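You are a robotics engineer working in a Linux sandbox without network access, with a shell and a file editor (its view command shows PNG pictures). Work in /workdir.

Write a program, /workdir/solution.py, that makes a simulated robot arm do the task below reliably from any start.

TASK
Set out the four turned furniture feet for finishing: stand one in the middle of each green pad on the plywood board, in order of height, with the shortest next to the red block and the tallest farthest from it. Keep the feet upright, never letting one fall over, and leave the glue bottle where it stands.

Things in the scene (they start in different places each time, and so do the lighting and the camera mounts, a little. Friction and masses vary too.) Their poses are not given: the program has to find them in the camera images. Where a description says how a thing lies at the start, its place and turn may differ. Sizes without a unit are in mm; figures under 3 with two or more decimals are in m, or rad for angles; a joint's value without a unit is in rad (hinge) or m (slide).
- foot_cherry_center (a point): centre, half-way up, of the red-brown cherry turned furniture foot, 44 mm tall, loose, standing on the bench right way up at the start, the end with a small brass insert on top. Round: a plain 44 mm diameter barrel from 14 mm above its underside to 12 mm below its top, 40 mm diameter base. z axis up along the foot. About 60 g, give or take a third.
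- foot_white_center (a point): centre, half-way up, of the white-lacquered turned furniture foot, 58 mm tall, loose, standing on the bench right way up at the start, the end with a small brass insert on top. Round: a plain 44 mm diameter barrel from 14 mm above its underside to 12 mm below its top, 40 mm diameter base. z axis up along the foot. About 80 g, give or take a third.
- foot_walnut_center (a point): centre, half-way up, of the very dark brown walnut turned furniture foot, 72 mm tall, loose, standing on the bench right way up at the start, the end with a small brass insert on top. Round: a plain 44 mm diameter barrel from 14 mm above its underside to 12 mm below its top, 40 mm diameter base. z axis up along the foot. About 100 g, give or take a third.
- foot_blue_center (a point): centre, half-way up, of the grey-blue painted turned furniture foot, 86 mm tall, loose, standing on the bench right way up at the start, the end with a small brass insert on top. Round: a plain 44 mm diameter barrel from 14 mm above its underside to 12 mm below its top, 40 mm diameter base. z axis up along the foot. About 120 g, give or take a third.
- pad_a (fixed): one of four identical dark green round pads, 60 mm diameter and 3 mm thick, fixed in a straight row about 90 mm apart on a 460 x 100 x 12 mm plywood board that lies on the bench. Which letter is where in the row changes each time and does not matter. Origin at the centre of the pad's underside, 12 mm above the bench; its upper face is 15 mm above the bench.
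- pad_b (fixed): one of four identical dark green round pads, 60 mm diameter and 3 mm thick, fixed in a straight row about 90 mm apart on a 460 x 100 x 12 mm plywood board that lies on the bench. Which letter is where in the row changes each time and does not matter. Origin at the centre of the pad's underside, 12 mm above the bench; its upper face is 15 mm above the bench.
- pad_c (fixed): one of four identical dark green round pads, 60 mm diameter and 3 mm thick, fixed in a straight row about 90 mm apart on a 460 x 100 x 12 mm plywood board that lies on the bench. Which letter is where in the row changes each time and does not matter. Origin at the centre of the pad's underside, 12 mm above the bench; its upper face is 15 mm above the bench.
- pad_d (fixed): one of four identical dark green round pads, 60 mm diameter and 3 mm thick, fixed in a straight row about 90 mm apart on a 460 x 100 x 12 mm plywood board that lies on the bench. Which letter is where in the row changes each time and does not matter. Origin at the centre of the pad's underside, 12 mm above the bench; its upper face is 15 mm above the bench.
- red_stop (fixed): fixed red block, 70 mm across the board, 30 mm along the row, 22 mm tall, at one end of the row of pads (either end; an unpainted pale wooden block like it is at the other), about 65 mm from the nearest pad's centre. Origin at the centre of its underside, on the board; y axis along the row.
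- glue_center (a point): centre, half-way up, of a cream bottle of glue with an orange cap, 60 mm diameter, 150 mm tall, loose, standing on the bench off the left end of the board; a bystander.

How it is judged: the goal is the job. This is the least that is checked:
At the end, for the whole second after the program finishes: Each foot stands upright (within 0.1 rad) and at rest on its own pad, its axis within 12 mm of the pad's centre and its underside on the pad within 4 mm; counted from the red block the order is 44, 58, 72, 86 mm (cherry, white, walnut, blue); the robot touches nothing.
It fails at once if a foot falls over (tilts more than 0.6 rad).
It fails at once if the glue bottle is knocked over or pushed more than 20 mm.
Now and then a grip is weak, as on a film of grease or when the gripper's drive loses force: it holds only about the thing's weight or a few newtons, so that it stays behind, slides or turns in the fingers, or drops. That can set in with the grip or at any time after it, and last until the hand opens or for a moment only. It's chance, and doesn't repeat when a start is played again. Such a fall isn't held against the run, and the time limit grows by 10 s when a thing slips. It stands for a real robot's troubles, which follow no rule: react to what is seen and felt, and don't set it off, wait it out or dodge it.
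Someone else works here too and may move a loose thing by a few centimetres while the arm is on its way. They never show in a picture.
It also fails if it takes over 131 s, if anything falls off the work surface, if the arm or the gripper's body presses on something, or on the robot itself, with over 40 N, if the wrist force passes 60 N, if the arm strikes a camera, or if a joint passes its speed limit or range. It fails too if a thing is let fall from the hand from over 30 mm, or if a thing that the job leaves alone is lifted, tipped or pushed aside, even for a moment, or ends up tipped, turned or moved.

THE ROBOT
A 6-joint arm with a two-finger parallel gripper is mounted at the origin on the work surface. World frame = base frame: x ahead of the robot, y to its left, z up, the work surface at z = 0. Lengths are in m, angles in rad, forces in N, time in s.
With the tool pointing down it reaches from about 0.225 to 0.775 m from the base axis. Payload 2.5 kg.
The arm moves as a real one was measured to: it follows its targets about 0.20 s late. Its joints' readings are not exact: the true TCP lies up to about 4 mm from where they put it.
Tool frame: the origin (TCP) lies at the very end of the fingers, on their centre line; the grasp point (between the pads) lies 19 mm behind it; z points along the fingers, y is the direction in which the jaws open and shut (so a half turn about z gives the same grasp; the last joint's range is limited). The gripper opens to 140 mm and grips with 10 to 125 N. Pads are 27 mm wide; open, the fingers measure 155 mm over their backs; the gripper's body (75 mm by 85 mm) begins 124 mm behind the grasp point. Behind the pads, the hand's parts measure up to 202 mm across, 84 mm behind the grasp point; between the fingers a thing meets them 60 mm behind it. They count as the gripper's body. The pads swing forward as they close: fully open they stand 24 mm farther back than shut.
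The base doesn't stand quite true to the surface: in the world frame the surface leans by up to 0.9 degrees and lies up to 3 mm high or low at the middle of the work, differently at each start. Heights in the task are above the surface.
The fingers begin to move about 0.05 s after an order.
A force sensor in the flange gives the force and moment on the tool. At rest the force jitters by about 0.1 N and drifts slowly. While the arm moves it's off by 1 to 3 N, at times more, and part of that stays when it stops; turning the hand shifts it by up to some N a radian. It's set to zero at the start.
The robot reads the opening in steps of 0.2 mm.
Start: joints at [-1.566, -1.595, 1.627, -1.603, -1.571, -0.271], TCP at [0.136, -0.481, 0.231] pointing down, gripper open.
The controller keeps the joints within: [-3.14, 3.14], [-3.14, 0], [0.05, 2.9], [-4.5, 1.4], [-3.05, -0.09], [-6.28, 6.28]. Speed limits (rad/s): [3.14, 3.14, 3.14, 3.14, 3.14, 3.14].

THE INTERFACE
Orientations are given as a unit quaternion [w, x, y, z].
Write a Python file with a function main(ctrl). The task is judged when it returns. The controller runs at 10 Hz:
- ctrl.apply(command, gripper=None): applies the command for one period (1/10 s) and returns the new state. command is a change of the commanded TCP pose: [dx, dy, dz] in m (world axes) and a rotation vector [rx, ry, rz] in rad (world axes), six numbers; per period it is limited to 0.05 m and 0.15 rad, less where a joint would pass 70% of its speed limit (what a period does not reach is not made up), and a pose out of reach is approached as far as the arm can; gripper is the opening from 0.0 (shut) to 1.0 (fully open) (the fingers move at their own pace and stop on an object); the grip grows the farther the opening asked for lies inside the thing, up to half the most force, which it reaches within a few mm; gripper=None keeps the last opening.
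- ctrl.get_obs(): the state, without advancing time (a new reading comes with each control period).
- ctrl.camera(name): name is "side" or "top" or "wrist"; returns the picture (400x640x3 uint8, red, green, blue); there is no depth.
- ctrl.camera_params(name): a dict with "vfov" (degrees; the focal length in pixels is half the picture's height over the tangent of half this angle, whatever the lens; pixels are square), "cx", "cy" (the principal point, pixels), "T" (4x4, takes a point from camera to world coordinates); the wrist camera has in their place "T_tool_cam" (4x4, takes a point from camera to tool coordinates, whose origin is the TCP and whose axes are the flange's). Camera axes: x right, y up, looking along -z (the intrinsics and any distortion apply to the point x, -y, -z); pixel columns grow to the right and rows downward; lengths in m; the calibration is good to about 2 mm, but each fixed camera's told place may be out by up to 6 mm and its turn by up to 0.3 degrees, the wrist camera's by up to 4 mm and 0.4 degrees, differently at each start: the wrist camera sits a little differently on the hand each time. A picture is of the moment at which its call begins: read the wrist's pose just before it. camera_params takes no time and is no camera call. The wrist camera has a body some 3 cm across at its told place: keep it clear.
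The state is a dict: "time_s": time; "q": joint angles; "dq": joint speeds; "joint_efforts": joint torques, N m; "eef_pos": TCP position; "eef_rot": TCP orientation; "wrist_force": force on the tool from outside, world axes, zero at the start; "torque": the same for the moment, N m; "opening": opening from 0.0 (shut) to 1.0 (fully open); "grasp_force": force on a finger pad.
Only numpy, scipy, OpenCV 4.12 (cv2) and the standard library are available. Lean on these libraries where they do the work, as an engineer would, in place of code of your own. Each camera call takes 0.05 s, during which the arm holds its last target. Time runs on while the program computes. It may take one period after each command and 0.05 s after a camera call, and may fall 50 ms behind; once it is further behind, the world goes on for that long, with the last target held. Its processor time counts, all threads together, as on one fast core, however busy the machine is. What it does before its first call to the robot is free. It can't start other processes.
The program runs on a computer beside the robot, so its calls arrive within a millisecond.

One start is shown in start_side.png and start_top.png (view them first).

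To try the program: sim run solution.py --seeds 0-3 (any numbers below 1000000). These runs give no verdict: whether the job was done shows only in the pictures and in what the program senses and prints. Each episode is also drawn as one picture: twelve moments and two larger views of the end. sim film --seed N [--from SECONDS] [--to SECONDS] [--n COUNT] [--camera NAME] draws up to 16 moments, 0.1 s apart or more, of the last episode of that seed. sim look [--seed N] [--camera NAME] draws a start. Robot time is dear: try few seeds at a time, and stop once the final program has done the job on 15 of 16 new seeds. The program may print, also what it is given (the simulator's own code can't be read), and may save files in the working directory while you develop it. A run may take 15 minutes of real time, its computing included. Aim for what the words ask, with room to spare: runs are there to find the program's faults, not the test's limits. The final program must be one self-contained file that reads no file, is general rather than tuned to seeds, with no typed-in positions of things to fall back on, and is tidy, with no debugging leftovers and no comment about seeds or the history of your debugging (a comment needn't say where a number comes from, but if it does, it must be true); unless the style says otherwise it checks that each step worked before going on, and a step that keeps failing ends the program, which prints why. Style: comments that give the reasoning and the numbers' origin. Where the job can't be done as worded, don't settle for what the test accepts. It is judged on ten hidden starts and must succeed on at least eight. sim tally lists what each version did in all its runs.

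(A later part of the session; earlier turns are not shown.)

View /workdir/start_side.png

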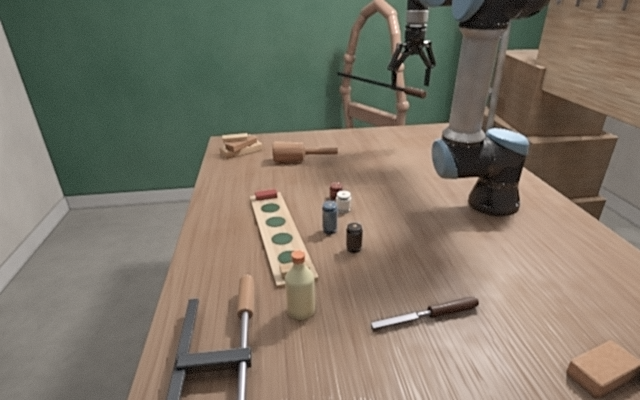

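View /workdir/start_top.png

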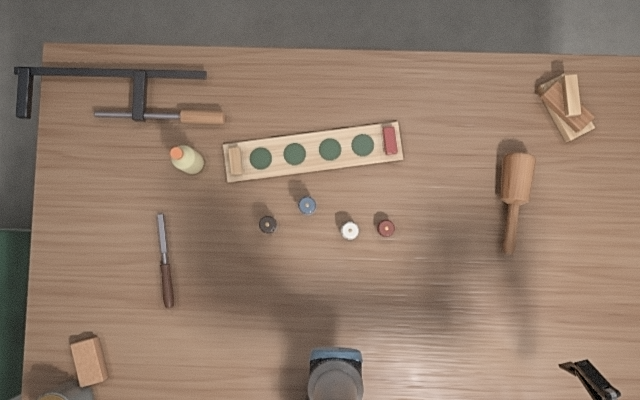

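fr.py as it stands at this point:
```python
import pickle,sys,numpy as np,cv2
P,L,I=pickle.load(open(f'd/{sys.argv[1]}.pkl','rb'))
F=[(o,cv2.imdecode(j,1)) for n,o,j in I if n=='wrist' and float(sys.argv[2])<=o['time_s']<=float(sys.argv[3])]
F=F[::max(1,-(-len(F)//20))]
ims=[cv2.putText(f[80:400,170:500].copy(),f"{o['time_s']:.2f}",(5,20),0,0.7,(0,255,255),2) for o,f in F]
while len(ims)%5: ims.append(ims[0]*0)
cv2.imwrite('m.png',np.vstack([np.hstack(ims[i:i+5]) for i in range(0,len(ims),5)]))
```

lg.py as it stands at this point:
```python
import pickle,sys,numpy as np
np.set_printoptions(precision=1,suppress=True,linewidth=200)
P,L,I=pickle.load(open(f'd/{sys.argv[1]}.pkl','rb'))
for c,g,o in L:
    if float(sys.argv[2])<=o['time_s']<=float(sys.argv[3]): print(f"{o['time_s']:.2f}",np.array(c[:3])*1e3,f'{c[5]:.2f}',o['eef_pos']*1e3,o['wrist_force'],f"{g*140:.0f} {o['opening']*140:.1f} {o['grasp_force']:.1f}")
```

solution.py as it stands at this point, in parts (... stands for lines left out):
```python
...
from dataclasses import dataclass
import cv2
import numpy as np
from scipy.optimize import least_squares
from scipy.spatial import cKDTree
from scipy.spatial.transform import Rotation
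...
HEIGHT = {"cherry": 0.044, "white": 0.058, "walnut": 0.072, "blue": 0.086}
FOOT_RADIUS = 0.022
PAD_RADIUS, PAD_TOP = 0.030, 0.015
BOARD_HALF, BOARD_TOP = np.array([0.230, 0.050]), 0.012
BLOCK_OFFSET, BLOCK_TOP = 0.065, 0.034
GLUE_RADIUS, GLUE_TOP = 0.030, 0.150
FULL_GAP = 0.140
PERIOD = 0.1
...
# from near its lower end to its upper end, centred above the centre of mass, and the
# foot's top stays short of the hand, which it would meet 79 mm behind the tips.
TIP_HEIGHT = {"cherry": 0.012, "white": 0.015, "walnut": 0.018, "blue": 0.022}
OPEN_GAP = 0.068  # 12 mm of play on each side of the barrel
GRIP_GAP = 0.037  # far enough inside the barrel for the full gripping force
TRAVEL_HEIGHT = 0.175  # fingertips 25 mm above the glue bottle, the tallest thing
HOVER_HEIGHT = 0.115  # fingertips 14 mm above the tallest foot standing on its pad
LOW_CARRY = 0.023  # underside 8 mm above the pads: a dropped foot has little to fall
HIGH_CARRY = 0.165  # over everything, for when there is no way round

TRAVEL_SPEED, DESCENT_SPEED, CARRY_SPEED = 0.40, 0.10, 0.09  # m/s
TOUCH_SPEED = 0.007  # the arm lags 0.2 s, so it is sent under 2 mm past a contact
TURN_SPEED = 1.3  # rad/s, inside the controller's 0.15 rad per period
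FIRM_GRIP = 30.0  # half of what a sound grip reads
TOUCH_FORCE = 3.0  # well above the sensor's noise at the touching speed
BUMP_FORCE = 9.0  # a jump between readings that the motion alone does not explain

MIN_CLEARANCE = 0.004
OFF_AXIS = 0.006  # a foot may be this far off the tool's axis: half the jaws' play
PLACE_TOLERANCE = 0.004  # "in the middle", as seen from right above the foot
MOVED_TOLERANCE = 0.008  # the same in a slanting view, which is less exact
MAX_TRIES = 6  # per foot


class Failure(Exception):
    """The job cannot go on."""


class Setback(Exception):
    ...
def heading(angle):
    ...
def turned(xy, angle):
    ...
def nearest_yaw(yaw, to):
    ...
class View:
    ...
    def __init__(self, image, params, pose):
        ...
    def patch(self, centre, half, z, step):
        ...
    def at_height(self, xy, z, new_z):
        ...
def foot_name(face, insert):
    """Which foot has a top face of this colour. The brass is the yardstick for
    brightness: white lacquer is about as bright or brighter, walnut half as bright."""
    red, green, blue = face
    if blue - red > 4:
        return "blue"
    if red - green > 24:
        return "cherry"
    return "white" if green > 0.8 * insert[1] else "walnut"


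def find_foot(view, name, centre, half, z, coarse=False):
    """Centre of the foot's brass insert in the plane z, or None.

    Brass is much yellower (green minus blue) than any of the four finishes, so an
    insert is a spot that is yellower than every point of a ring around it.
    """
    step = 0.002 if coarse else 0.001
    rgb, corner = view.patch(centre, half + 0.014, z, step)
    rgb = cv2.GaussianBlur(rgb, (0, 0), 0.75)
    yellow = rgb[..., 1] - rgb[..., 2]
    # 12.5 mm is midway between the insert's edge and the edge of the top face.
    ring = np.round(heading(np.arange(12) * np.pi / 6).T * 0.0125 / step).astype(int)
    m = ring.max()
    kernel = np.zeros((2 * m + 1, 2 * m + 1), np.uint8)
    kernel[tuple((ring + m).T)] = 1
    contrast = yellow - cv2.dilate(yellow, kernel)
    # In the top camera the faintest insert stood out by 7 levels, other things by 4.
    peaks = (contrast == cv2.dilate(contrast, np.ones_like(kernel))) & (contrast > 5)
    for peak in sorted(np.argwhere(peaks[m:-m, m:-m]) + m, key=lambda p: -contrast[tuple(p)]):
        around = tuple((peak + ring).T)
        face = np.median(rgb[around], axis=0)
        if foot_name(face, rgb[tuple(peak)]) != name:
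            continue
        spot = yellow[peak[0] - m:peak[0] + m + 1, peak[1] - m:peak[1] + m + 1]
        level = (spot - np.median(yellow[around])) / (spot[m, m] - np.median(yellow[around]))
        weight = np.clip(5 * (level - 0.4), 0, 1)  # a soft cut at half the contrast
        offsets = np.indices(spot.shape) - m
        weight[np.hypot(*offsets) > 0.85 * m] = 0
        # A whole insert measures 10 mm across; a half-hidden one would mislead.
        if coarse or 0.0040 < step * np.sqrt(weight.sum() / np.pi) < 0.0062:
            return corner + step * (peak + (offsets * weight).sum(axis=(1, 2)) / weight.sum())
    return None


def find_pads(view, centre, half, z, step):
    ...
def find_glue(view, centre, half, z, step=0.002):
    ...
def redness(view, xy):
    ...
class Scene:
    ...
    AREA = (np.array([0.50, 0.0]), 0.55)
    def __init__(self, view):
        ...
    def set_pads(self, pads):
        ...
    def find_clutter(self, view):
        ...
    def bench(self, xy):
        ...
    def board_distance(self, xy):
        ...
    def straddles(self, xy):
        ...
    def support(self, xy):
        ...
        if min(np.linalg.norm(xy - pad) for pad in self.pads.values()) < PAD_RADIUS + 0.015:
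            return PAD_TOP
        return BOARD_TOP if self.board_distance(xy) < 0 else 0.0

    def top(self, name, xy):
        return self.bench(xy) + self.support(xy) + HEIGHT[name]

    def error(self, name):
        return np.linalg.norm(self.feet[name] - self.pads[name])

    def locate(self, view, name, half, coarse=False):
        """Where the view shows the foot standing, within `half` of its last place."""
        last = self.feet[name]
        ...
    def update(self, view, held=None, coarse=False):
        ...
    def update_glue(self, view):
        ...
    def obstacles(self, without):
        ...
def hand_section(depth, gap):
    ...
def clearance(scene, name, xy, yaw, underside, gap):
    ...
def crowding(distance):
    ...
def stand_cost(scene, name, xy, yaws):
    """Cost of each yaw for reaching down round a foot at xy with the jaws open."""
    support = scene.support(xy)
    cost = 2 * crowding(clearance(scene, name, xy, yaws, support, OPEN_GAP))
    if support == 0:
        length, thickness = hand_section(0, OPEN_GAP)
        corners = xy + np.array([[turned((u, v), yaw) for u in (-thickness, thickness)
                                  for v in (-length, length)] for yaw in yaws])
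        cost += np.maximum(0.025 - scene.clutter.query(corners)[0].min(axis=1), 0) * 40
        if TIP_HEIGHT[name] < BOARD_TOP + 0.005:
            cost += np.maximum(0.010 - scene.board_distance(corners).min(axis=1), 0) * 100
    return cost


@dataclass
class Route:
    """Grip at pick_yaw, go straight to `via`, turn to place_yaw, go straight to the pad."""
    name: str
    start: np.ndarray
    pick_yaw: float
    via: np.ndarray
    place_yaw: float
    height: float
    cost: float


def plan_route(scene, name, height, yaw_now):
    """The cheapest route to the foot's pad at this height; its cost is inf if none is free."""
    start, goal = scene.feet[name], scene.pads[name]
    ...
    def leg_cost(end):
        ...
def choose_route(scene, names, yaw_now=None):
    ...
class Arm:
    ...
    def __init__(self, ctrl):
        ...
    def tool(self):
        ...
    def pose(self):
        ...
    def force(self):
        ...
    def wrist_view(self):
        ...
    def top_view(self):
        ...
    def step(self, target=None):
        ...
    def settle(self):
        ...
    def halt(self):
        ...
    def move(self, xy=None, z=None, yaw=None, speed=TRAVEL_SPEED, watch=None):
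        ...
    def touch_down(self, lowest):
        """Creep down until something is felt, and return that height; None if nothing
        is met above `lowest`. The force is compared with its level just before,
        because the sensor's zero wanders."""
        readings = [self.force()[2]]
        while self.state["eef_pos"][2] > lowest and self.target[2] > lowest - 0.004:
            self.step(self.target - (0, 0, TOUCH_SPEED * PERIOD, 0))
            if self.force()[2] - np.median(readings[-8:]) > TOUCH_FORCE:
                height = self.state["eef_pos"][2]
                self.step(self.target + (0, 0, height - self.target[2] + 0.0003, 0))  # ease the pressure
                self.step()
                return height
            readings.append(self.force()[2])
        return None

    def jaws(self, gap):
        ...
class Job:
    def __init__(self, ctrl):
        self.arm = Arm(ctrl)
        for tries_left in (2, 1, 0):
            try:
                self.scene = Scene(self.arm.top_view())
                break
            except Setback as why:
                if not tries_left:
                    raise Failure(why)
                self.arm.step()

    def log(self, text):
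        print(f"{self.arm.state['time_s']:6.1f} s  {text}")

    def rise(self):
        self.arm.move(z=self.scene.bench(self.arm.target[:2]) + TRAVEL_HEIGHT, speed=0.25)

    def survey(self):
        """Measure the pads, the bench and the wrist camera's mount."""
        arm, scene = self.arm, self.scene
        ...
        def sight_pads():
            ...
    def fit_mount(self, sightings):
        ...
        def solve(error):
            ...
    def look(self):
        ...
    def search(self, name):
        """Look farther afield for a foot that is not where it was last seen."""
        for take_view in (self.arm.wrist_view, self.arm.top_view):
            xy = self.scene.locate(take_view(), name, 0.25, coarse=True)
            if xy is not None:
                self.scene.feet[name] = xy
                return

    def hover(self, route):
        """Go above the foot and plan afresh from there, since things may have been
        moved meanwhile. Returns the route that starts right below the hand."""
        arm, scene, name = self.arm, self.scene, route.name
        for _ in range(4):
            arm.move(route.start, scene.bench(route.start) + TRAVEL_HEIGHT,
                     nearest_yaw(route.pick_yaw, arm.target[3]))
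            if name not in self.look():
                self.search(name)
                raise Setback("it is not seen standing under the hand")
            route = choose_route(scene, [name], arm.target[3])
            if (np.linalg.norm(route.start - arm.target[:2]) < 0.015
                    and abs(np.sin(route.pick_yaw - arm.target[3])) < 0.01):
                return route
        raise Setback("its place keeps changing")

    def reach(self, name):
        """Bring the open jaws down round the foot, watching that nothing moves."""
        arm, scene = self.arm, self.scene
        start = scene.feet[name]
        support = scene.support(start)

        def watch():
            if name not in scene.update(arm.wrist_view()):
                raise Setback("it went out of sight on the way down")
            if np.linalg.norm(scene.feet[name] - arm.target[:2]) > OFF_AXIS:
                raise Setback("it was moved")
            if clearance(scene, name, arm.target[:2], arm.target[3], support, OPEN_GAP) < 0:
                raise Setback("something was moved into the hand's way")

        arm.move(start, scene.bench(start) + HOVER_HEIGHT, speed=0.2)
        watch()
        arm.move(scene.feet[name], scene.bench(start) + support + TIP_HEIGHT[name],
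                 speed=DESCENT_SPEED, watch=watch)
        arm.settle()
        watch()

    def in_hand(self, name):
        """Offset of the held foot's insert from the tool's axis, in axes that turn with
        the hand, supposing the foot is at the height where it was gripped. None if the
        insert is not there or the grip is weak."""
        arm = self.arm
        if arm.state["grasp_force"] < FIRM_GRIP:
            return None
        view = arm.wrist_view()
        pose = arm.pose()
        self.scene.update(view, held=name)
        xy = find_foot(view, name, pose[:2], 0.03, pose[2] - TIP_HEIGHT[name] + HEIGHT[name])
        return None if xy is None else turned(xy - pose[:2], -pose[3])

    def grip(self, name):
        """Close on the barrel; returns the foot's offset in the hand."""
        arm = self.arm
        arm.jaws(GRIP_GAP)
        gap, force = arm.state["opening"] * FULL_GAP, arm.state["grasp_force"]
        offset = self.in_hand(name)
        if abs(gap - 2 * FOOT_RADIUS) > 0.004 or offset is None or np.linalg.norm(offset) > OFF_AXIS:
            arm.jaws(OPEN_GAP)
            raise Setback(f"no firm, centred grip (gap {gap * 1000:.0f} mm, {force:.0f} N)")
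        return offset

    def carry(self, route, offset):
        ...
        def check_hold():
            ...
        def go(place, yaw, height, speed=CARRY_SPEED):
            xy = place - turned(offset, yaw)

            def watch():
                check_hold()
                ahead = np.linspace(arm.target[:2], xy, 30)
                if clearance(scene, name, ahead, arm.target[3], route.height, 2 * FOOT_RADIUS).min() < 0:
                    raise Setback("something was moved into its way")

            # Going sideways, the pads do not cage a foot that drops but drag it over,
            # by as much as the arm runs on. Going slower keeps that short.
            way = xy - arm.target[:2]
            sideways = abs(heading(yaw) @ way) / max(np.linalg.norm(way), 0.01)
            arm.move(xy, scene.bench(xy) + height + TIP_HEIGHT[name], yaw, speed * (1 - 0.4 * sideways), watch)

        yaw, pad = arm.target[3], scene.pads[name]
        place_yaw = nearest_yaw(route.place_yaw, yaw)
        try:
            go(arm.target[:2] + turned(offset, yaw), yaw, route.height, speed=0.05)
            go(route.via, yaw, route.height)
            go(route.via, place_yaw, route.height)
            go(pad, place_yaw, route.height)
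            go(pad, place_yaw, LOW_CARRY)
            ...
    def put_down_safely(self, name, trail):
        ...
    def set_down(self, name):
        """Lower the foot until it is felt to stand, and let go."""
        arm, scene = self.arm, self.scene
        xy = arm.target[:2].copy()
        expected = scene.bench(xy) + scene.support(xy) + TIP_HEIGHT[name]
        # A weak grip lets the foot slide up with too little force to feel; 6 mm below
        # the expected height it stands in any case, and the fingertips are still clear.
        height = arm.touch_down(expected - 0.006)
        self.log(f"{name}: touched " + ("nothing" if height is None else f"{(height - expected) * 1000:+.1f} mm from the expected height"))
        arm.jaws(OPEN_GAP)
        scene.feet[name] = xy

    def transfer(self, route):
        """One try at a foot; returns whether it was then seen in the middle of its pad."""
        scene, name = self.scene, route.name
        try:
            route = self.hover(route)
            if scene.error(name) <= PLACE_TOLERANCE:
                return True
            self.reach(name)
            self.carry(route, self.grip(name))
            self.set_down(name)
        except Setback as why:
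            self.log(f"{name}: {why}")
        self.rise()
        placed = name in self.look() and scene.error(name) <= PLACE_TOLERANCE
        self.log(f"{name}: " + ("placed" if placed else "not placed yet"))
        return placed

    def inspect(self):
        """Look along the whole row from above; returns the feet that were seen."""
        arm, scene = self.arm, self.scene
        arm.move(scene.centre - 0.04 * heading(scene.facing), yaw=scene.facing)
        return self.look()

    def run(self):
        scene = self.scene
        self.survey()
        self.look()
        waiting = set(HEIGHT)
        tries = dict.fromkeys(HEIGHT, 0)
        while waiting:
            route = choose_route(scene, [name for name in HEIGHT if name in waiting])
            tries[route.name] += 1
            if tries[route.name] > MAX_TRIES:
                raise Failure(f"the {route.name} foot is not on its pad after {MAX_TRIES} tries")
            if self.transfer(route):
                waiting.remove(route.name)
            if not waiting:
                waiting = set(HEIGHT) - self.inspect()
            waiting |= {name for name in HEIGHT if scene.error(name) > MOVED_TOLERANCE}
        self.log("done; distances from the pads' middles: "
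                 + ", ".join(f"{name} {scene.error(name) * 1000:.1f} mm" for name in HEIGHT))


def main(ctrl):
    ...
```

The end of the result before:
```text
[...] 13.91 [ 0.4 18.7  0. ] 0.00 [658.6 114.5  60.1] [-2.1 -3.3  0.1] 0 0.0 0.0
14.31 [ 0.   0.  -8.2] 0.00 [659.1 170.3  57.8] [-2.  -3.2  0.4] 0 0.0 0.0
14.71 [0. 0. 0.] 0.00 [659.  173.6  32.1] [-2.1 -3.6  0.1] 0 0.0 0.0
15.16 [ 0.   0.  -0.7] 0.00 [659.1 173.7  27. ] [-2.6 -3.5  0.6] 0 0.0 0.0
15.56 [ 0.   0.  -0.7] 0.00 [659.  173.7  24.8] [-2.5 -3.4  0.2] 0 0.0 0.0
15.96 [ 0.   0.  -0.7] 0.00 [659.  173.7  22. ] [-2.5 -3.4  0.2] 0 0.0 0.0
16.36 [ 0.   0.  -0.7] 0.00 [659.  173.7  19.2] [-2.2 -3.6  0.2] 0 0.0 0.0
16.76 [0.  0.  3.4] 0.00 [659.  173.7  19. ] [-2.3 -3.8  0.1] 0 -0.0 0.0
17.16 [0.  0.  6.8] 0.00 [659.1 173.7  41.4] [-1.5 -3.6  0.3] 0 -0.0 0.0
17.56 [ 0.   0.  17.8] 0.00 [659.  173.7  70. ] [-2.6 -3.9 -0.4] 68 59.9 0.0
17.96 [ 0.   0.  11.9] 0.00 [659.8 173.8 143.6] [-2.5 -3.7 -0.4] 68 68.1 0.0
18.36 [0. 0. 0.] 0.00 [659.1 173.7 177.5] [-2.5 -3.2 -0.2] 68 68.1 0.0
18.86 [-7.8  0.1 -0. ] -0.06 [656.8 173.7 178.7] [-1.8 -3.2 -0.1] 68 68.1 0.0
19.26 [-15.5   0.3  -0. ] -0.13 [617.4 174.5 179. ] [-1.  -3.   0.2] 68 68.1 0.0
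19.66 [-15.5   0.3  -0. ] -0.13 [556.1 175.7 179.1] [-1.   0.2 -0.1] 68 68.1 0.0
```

```bash
cd /workdir; python3 - <<'E'
s=open('solution.py').read()
def rep(a,b):
    global s
    assert s.count(a)==1,a
    s=s.replace(a,b)
rep('''    # In the top camera the faintest insert stood out by 7 levels, other things by 4.
    peaks = (contrast == cv2.dilate(contrast, np.ones_like(kernel))) & (contrast > 5)
''','''    # Measured: in the top camera inserts stand out by 7 levels or more and other spots
    # by up to 4; in the sharper wrist camera by about 30 or more, and up to 14.
    peaks = (contrast == cv2.dilate(contrast, np.ones_like(kernel))) & (contrast > (5 if coarse else 16))
''')
rep('''        if foot_name(face, rgb[tuple(peak)]) != name:''','''        if name is not None and foot_name(face, rgb[tuple(peak)]) != name:''')
rep('''    """Centre of the foot's brass insert in the plane z, or None.
''','''    """Centre of the named foot's brass insert in the plane z, or None if it is not
    seen. Without a name any foot will do. `coarse` is for the distant top camera.
''')
rep('''        # A whole insert measures 10 mm across; a half-hidden one would mislead.
        if coarse or 0.0040 < step * np.sqrt(weight.sum() / np.pi) < 0.0062:
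''','''        # A whole insert is round and measures nearly 10 mm across. That rules out half-hidden
        # ones, and pale wood showing through the gaps in the black fingers.
        radius = step * np.sqrt(weight.sum() / np.pi)
        if coarse or (0.0036 < radius < 0.0062 and roundness(offsets, weight) > 0.65):
''')
rep('''def find_foot(''','''def roundness(offsets, weight):
    """A blob's least over its greatest second moment: 1 for a disc."""
    least, greatest = np.linalg.eigvalsh(np.cov(offsets.reshape(2, -1), aweights=weight.ravel()))
    return least / greatest


def find_foot(''')
rep("    if red - green > 24:","    if red - green > 10 + 0.1 * red:  # holds in shadow and in glare")
rep("green > 0.8 * insert[1]","green > 0.75 * insert[1]")
rep("xy = find_foot(view, name, pose[:2], 0.03,","xy = find_foot(view, None, pose[:2], 0.02,")
rep("LOW_CARRY = 0.023  # underside 8 mm","LOW_CARRY = 0.025  # underside 10 mm")
rep("TOUCH_FORCE = 3.0","TOUCH_FORCE = 2.5")
rep('''            readings.append(self.force()[2])
        return None''','''            readings.append(self.force()[2])
        self.halt()
        return None''')
rep("too little force to feel; 6 mm below","too little force to feel; 5 mm below")
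rep("expected - 0.006","expected - 0.005")
rep("        if abs(gap - 2 * FOOT_RADIUS) > 0.004 or offset","        # The pads give a little: a firm grip on the 44 mm barrel reads 41 to 43 mm.\n        if abs(gap - 0.0425) > 0.0035 or offset")
rep("go(pad, place_yaw, LOW_CARRY)","go(pad, place_yaw, PAD_TOP + 0.008)")
rep('''            xy = self.scene.locate(take_view(), name, 0.25, coarse=True)''','''            xy = self.scene.locate(take_view(), name, 0.2, coarse)''')
rep("for take_view in (self.arm.wrist_view, self.arm.top_view):","for take_view, coarse in ((self.arm.wrist_view, False), (self.arm.top_view, True)):")
a=s.index("    def transfer(self"); b=s.index("    def inspect")
s=s[:a]+'''    def regrip_route(self, name):
        """After letting go on the way: the onward route, with the jaws lowered to the
        gripping height again, or None if the foot has to be approached afresh."""
        arm, scene = self.arm, self.scene
        if name not in scene.update(arm.wrist_view()) or scene.error(name) <= PLACE_TOLERANCE:
            return None
        route = choose_route(scene, [name], arm.target[3])
        if not route.starts_at(arm.target, OFF_AXIS):
            return None
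        arm.move(route.start, scene.grip_height(name, route.start), speed=0.05)
        arm.settle()
        return route

    def transfer(self, route):
        """Fetch a foot; returns whether it was then seen in the middle of its pad."""
        scene, name = self.scene, route.name
        try:
            route = self.hover(route)
            if scene.error(name) <= PLACE_TOLERANCE:
                return True
            self.reach(name)
            while route:
                try:
                    self.carry(route, self.grip(name))
                    self.set_down(name)
                    break
                except Setback as why:
                    self.setback(name, why)
                    route = self.regrip_route(name)
        except Setback as why:
            self.setback(name, why)
        self.rise()
        placed = name in self.look() and scene.error(name) <= PLACE_TOLERANCE
        if placed:
            self.log(f"{name}: placed")
        return placed

'''+s[b:]
rep('''            if (np.linalg.norm(route.start - arm.target[:2]) < 0.015
                    and abs(np.sin(route.pick_yaw - arm.target[3])) < 0.01):
''','''            if route.starts_at(arm.target, 0.015):
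''')
rep('''    cost: float

''','''    cost: float

    def starts_at(self, pose, within):
        return np.linalg.norm(self.start - pose[:2]) < within and abs(np.sin(self.pick_yaw - pose[3])) < 0.01

''')
rep('''    def error(self, name):''','''    def grip_height(self, name, xy):
        return self.bench(xy) + self.support(xy) + TIP_HEIGHT[name]

    def error(self, name):''')
rep('''        arm.move(scene.feet[name], scene.bench(start) + support + TIP_HEIGHT[name],
                 speed=DESCENT_SPEED, watch=watch)''','''        arm.move(scene.feet[name], scene.grip_height(name, start), speed=DESCENT_SPEED, watch=watch)''')
rep("expected = scene.bench(xy) + scene.support(xy) + TIP_HEIGHT[name]","expected = scene.grip_height(name, xy)")
rep('''    def rise(self):''','''    def setback(self, name, why):
        self.log(f"{name}: {why}")
        self.setbacks[name] += 1

    def rise(self):''')
rep('''        self.arm = Arm(ctrl)
''','''        self.arm = Arm(ctrl)
        self.setbacks = dict.fromkeys(HEIGHT, 0)
''')
rep("            while route:","            while route and self.setbacks[name] < MAX_TRIES:")
rep('''            if tries[route.name] > MAX_TRIES:
                raise Failure(f"the {route.name} foot is not on its pad after {MAX_TRIES} tries")''','''            if tries[route.name] > MAX_TRIES or self.setbacks[route.name] >= MAX_TRIES:
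                raise Failure(f"the {route.name} foot is not on its pad after {MAX_TRIES} tries")''')
rep("MAX_TRIES = 6","MAX_TRIES = 8")
open('solution.py','w').write(s)
E
cat > t6.py <<'E'
from solution import *; import pickle,sys
np.set_printoptions(precision=3,suppress=True,linewidth=200)
P,L,I=pickle.load(open(f'd/{sys.argv[1]}.pkl','rb'))
sc=None
for n,o,j in I:
    im=cv2.imdecode(j,1)[...,::-1].copy()
    T=np.eye(4);T[:3,:3]=Rotation.from_quat(o['eef_rot'],scalar_first=True).as_matrix();T[:3,3]=o['eef_pos']
    v=View(im,P[n],P[n]['T'] if n=='top' else T@P[n]['T_tool_cam'])
    if sc is None: sc=Scene(v); st=dict(sc.feet); g0=sc.glue
    g=find_glue(v,g0,0.08,0.153)
    if g is not None and (n=='wrist' or np.linalg.norm(g-g0)>.004): print('glue',n,round(o['time_s'],1),(g-g0)*1e3)
    for name in HEIGHT:
        xy=find_foot(v,name,(0.55,0),0.35,HEIGHT[name]+.015,n=='top')
        if xy is not None and min(np.linalg.norm(xy-q) for q in (st[name],sc.pads[name],o['eef_pos'][:2]))>0.02: print(n,name,round(o['time_s'],1),xy)
E
python3 t6.py s5
cat > inj.txt <<'E'

# Development only: emulate a grip that lets go at set distances from the board's edge.
_Job = Job
class Job(_Job):
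    def __init__(self, ctrl):
        super().__init__(ctrl)
        k = int(ctrl.camera_params('top')['T'][0][3] * 1e7) % 4
        plan = [(0.075, 2), (0.040, 99), (0.034, 2), (0.008, 99)]
        plan = plan[k:] + plan[:k]
        self.plan = dict(zip(HEIGHT, plan)); self.cur = None; self.left = 0
        apply = ctrl.apply
        def inj(c, g=None):
            p = self.arm.state['eef_pos']
            if g * FULL_GAP > 0.045: self.left = 0
            if self.cur in self.plan and np.hypot(c[0], c[1]) > 0.004 and self.scene.board_distance(p[:2]) < self.plan[self.cur][0]:
                self.left = self.plan.pop(self.cur)[1]
                self.log(f'INJECT {self.cur} for {self.left} at {self.scene.board_distance(p[:2]):.3f}')
            weak = self.left > 0
            if weak: self.left -= 1; g = 0.0447 / FULL_GAP
            o = dict(apply(c, g))
            if weak: o['grasp_force'] = 60.0
            return o
        ctrl.apply = inj
        get = ctrl.get_obs
        ctrl.get_obs = lambda: {**get(), 'grasp_force': 60.0} if self.left else get()
    def carry(self, route, offset):
        self.cur = route.name
        try: super().carry(route, offset)
        finally: self.cur = None
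E
cat solution.py inj.txt rec.txt > dev_inject.py; time sim run dev_inject.py --seeds 1-3
```

```text
top blue 37.5 [0.574 0.26 ]
wrist white 75.7 [ 0.623 -0.059]
wrist white 75.7 [ 0.623 -0.059]
wrist white 75.9 [ 0.623 -0.059]
wrist white 82.2 [ 0.62  -0.057]
wrist white 82.2 [ 0.62  -0.057]
wrist white 82.4 [ 0.62  -0.057]
seed 1: stopped at 131.01 s: out of time (131.01 s, 0.41 s of it while the program computed)
  peaks (forces smoothed over 0.04 s; joint_speed as a share of its limit): {'wrist_N': 15.12, 'joint_speed': 0.51}
  printed:
      18.4 s  surveyed: 14 sightings agree to 0.1 mm, bench at +1.3 mm
      28.0 s  INJECT blue for 2 at 0.026
      31.3 s  blue: touched +13.8 mm from the expected height
      32.1 s  blue: the grip weakened or it slipped
      39.3 s  blue: touched -0.4 mm from the expected height
      41.5 s  blue: placed
      49.7 s  INJECT white for 2 at 0.069
      51.2 s  white: touched +25.5 mm from the expected height
      52.0 s  white: the grip weakened or it slipped
      59.9 s  white: touched -0.4 mm from the expected height
      62.2 s  white: placed
      74.4 s  INJECT walnut for 99 at 0.029
      80.6 s  walnut: touched nothing
      81.4 s  walnut: the grip weakened or it slipped
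      88.0 s  walnut: touched -0.2 mm from the expected height
      90.3 s  walnut: placed
     103.4 s  INJECT cherry for 99 at -0.001
     107.0 s  cherry: touched nothing
     107.8 s  cherry: the grip weakened or it slipped
     117.0 s  cherry: touched +3.7 mm from the expected height
     126.3 s  cherry: touched +0.4 mm from the expected height
     128.5 s  cherry: placed
     130.6 s  done; distances from the pads' middles: cherry 0.8 mm, white 0.9 mm, walnut 0.7 mm, blue 1.2 mm
    rec 25963
seed 2: ran (76.23 s, 0.23 s of it while the program computed)
  peaks (forces smoothed over 0.04 s; joint_speed as a share of its limit): {'wrist_N': 42.51, 'joint_speed': 0.4}; upsets: ['foot_cherry was moved 19 mm at 9.1 s']
  printed:
      17.8 s  surveyed: 15 sightings agree to 0.2 mm, bench at +2.0 mm
      25.2 s  INJECT white for 99 at 0.036
      31.2 s  white: touched -4.9 mm from the expected height
      32.0 s  white: the grip weakened or it slipped
      39.3 s  white: no firm, centred grip (gap 44 mm, 6 N)
      43.6 s  white: touched +3.4 mm from the expected height
      44.4 s  white: the grip weakened or it slipped
      52.1 s  white: touched +1.3 mm from the expected height
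      54.4 s  white: placed
      64.0 s  INJECT walnut for 2 at 0.030
      64.7 s  walnut: the hand bumped into something
      68.0 s  walnut: touched nothing
      68.8 s  walnut: the grip weakened or it slipped
      71.4 s  walnut: it is not seen standing under the hand
      71.9 s  walnut: it is not seen standing under the hand
      72.4 s  walnut: it is not seen standing under the hand
      72.9 s  walnut: it is not seen standing under the hand
      73.4 s  walnut: it is not seen standing under the hand
      73.9 s  walnut: it is not seen standing under the hand
      74.4 s  walnut: it is not seen standing under the hand
    Stopped: the walnut foot is not on its pad after 8 tries
    rec 48412
seed 3: ran (35.88 s, 0.17 s of it while the program computed)
  peaks (forces smoothed over 0.04 s; joint_speed as a share of its limit): {'wrist_N': 52.02, 'joint_speed': 0.4}; upsets: ['foot_cherry was moved 25 mm at 1.2 s']
  printed:
      17.7 s  surveyed: 13 sightings agree to 0.1 mm, bench at +2.7 mm
      26.5 s  INJECT blue for 2 at 0.025
      27.1 s  blue: the hand bumped into something
      27.9 s  blue: touched +13.7 mm from the expected height
      28.8 s  blue: the grip weakened or it slipped
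      31.1 s  blue: it is not seen standing under the hand
      31.6 s  blue: it is not seen standing under the hand
      32.1 s  blue: it is not seen standing under the hand
      32.6 s  blue: it is not seen standing under the hand
      33.1 s  blue: it is not seen standing under the hand
      33.6 s  blue: it is not seen standing under the hand
      34.1 s  blue: it is not seen standing under the hand
    Stopped: the blue foot is not on its pad after 8 tries
    rec 22383
seed 1 drawn, picture: /workdir/pics/film_9_1.png
seed 2 drawn, picture: /workdir/pics/film_9_2.png
seed 3 drawn, picture: /workdir/pics/film_9_3.png
3 run

real	9m15.430s
user	0m0.051s
sys	0m0.016s
```

```bash
cd /workdir; python3 lg.py 22383 26 29; python3 lg.py 48412 63.6 66; python3 fr.py 22383 26.1 31.2; cp m.png m2.png; python3 fr.py 48412 63.7 71.5; sim film --seed 3 --from 26.3 --to 29.5 --n 16 --camera side;  sim film --seed 2 --from 63.8 --to 69.8 --n 16 --camera wrist
```

View /workdir/m2.png

View /workdir/m.png

```text
26.05 [7.6 2.6 0. ] 0.00 [564.3 130.2  49.9] [-0.5 -0.5 -1.6] 37 42.2 61.5
26.20 [11.4  3.9  0. ] 0.00 [570.8 132.6  49.9] [-0.7 -0.2 -1.4] 37 42.2 61.5
26.35 [11.4  3.9  0. ] 0.00 [580.5 135.9  50. ] [-0.4 -0.2 -1.4] 37 42.2 61.5
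26.50 [11.4  3.9  0. ] 0.00 [591.5 139.7  50. ] [-0.7  0.  -1.4] 37 42.2 61.5
26.65 [11.4  3.9  0. ] 0.00 [602.8 143.6  50.1] [-0.8 -0.5 -0.6] 45 44.6 0.0
26.80 [11.4  3.9  0. ] 0.00 [614.2 147.5  50.2] [-0.6 -0.5 -0.1] 45 44.8 0.2
26.95 [-16.1  -5.6   0.1] 0.00 [621.3 149.7  50.7] [-39.8 -10.8  40.4] 37 42.0 59.3
27.05 [-1.4 -0.5  0. ] 0.00 [619.6 149.2  50.7] [-6.4 -2.2  8.3] 37 41.8 60.7
27.15 [6.8 2.2 0.6] 0.00 [617.1 148.4  50.7] [ 0.2 -0.3  2. ] 37 41.8 61.0
27.25 [0. 0. 0.] 0.00 [617.4 148.6  50.8] [-0.8 -0.3  1.8] 37 41.8 61.1
27.35 [0. 0. 0.] 0.00 [618.7 148.9  50.8] [-1.  -0.4  2.2] 37 41.8 61.1
27.45 [0. 0. 0.] 0.00 [619.  149.   50.9] [-4.6 -1.4  4.3] 37 41.8 61.2
27.55 [0. 0. 0.] 0.00 [619.1 149.   50.9] [-5.5 -1.6  4.6] 37 41.8 61.2
27.65 [ 0.   0.  -0.7] 0.00 [619.1 149.   50.8] [-6.2 -2.2  5.8] 37 41.8 61.3
27.75 [ 0.   0.  -0.7] 0.00 [619.2 149.   50.8] [-8.5 -2.5 10.9] 37 41.8 61.7
27.85 [0.  0.  1.7] 0.00 [619.3 149.   50.7] [-9.9 -2.8 13.9] 37 41.8 62.1
27.95 [0. 0. 0.] 0.00 [619.1 149.   50.8] [-7.  -2.2  6.7] 37 41.8 61.5
28.05 [0. 0. 0.] 0.00 [619.1 149.1  50.8] [-5.3 -1.8  2.3] 42 42.4 43.2
28.15 [0. 0. 0.] 0.00 [619.4 149.2  50.9] [ 0.2 -0.2 -0.6] 47 47.2 0.3
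28.25 [0. 0. 0.] 0.00 [619.6 149.2  51. ] [-0.8 -0.8 -0.9] 52 52.1 0.0
28.35 [0. 0. 0.] 0.00 [619.5 149.2  51. ] [-0.3 -0.5 -0.5] 58 57.3 0.0
28.45 [0. 0. 0.] 0.00 [619.6 149.2  51.1] [-0.1 -0.3 -0.5] 63 62.5 0.0
28.55 [0. 0. 0.] 0.00 [619.6 149.3  51.1] [-0.2 -0.2 -0.3] 68 67.7 0.0
28.65 [0. 0. 0.] 0.00 [619.5 149.2  51. ] [-0.2 -0.4 -0.6] 68 68.1 0.0
28.75 [0. 0. 0.] 0.00 [619.6 149.2  51.1] [ 0.1 -0.3 -0.4] 68 68.1 0.0
28.90 [0.  0.  5.3] 0.00 [619.4 149.2  51.3] [ 0.1 -0.2 -0.8] 68 68.1 0.0
29.00 [ 0.   0.  10.6] 0.00 [619.4 149.3  53.9] [ 0.2 -0.2 -1. ] 68 68.1 0.0
63.70 [11.7  4.3  0. ] 0.00 [ 569.7 -104.7   44.5] [-0.  -0.  -0.7] 37 41.6 61.6
63.85 [11.7  4.3  0. ] 0.00 [ 581.4 -100.4   44.5] [-0.5 -0.1 -1.3] 37 41.6 61.6
64.00 [11.7  4.3  0. ] 0.00 [593.  -96.   44.5] [-0.3 -0.2 -1.2] 37 41.6 61.6
64.15 [11.7  4.3  0. ] 0.00 [604.7 -91.7  44.6] [-0.4 -0.4 -0.1] 45 44.6 0.0
64.30 [11.7  4.3  0. ] 0.00 [616.4 -87.4  44.7] [-0.1 -0.  -0.1] 45 44.8 0.2
64.45 [-16.5  -6.3   0.1] 0.00 [624.2 -85.4  45.4] [-33.8  -7.4  33.6] 37 41.2 60.2
64.55 [-1.2 -0.4  0. ] 0.00 [622.6 -85.8  45.4] [-2.2 -1.5  5.5] 37 41.0 61.1
64.65 [7.3 2.  0.7] 0.00 [619.8 -86.6  45.4] [0.5 0.4 3.3] 37 41.0 61.3
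64.75 [0. 0. 0.] 0.00 [620.2 -86.5  45.4] [-1.  -0.5  3.1] 37 41.0 61.4
64.85 [0. 0. 0.] 0.00 [621.5 -86.2  45.5] [-0.6 -0.2  2.3] 37 41.0 61.4
64.95 [0. 0. 0.] 0.00 [622.1 -86.   45.5] [-1.8 -0.9  2.6] 37 41.0 61.4
65.05 [0. 0. 0.] 0.00 [622.2 -86.   45.5] [-2.8 -0.9  3.1] 37 41.0 61.4
65.15 [ 0.   0.  -0.7] 0.00 [622.1 -86.1  45.4] [-4.5 -1.3  4. ] 37 41.0 62.0
65.25 [ 0.   0.  -0.7] 0.00 [622.1 -86.1  45.2] [-5.7 -1.4  4.6] 37 41.8 44.3
65.35 [ 0.   0.  -0.7] 0.00 [622.1 -86.1  44.6] [-5.8 -1.3  4.2] 37 42.2 37.7
65.45 [ 0.   0.  -0.7] 0.00 [622.1 -86.1  43.9] [-5.5 -1.9  4. ] 37 42.2 37.5
65.55 [ 0.   0.  -0.7] 0.00 [622.  -86.1  43.2] [-5.8 -1.6  4.1] 37 42.2 37.5
65.65 [ 0.   0.  -0.7] 0.00 [622.1 -86.1  42.5] [-5.6 -1.5  4.3] 37 42.2 37.5
65.75 [ 0.   0.  -0.7] 0.00 [622.  -86.1  41.8] [-5.4 -1.3  4.1] 37 42.2 37.5
65.85 [ 0.   0.  -0.7] 0.00 [622.  -86.1  41.1] [-5.5 -1.7  4.1] 37 42.2 37.6
65.95 [ 0.   0.  -0.7] 0.00 [622.  -86.2  40.4] [-5.5 -1.6  4.1] 37 42.2 37.5
picture: /workdir/pics/part_0_3.png
picture: /workdir/pics/part_1_2.png
```

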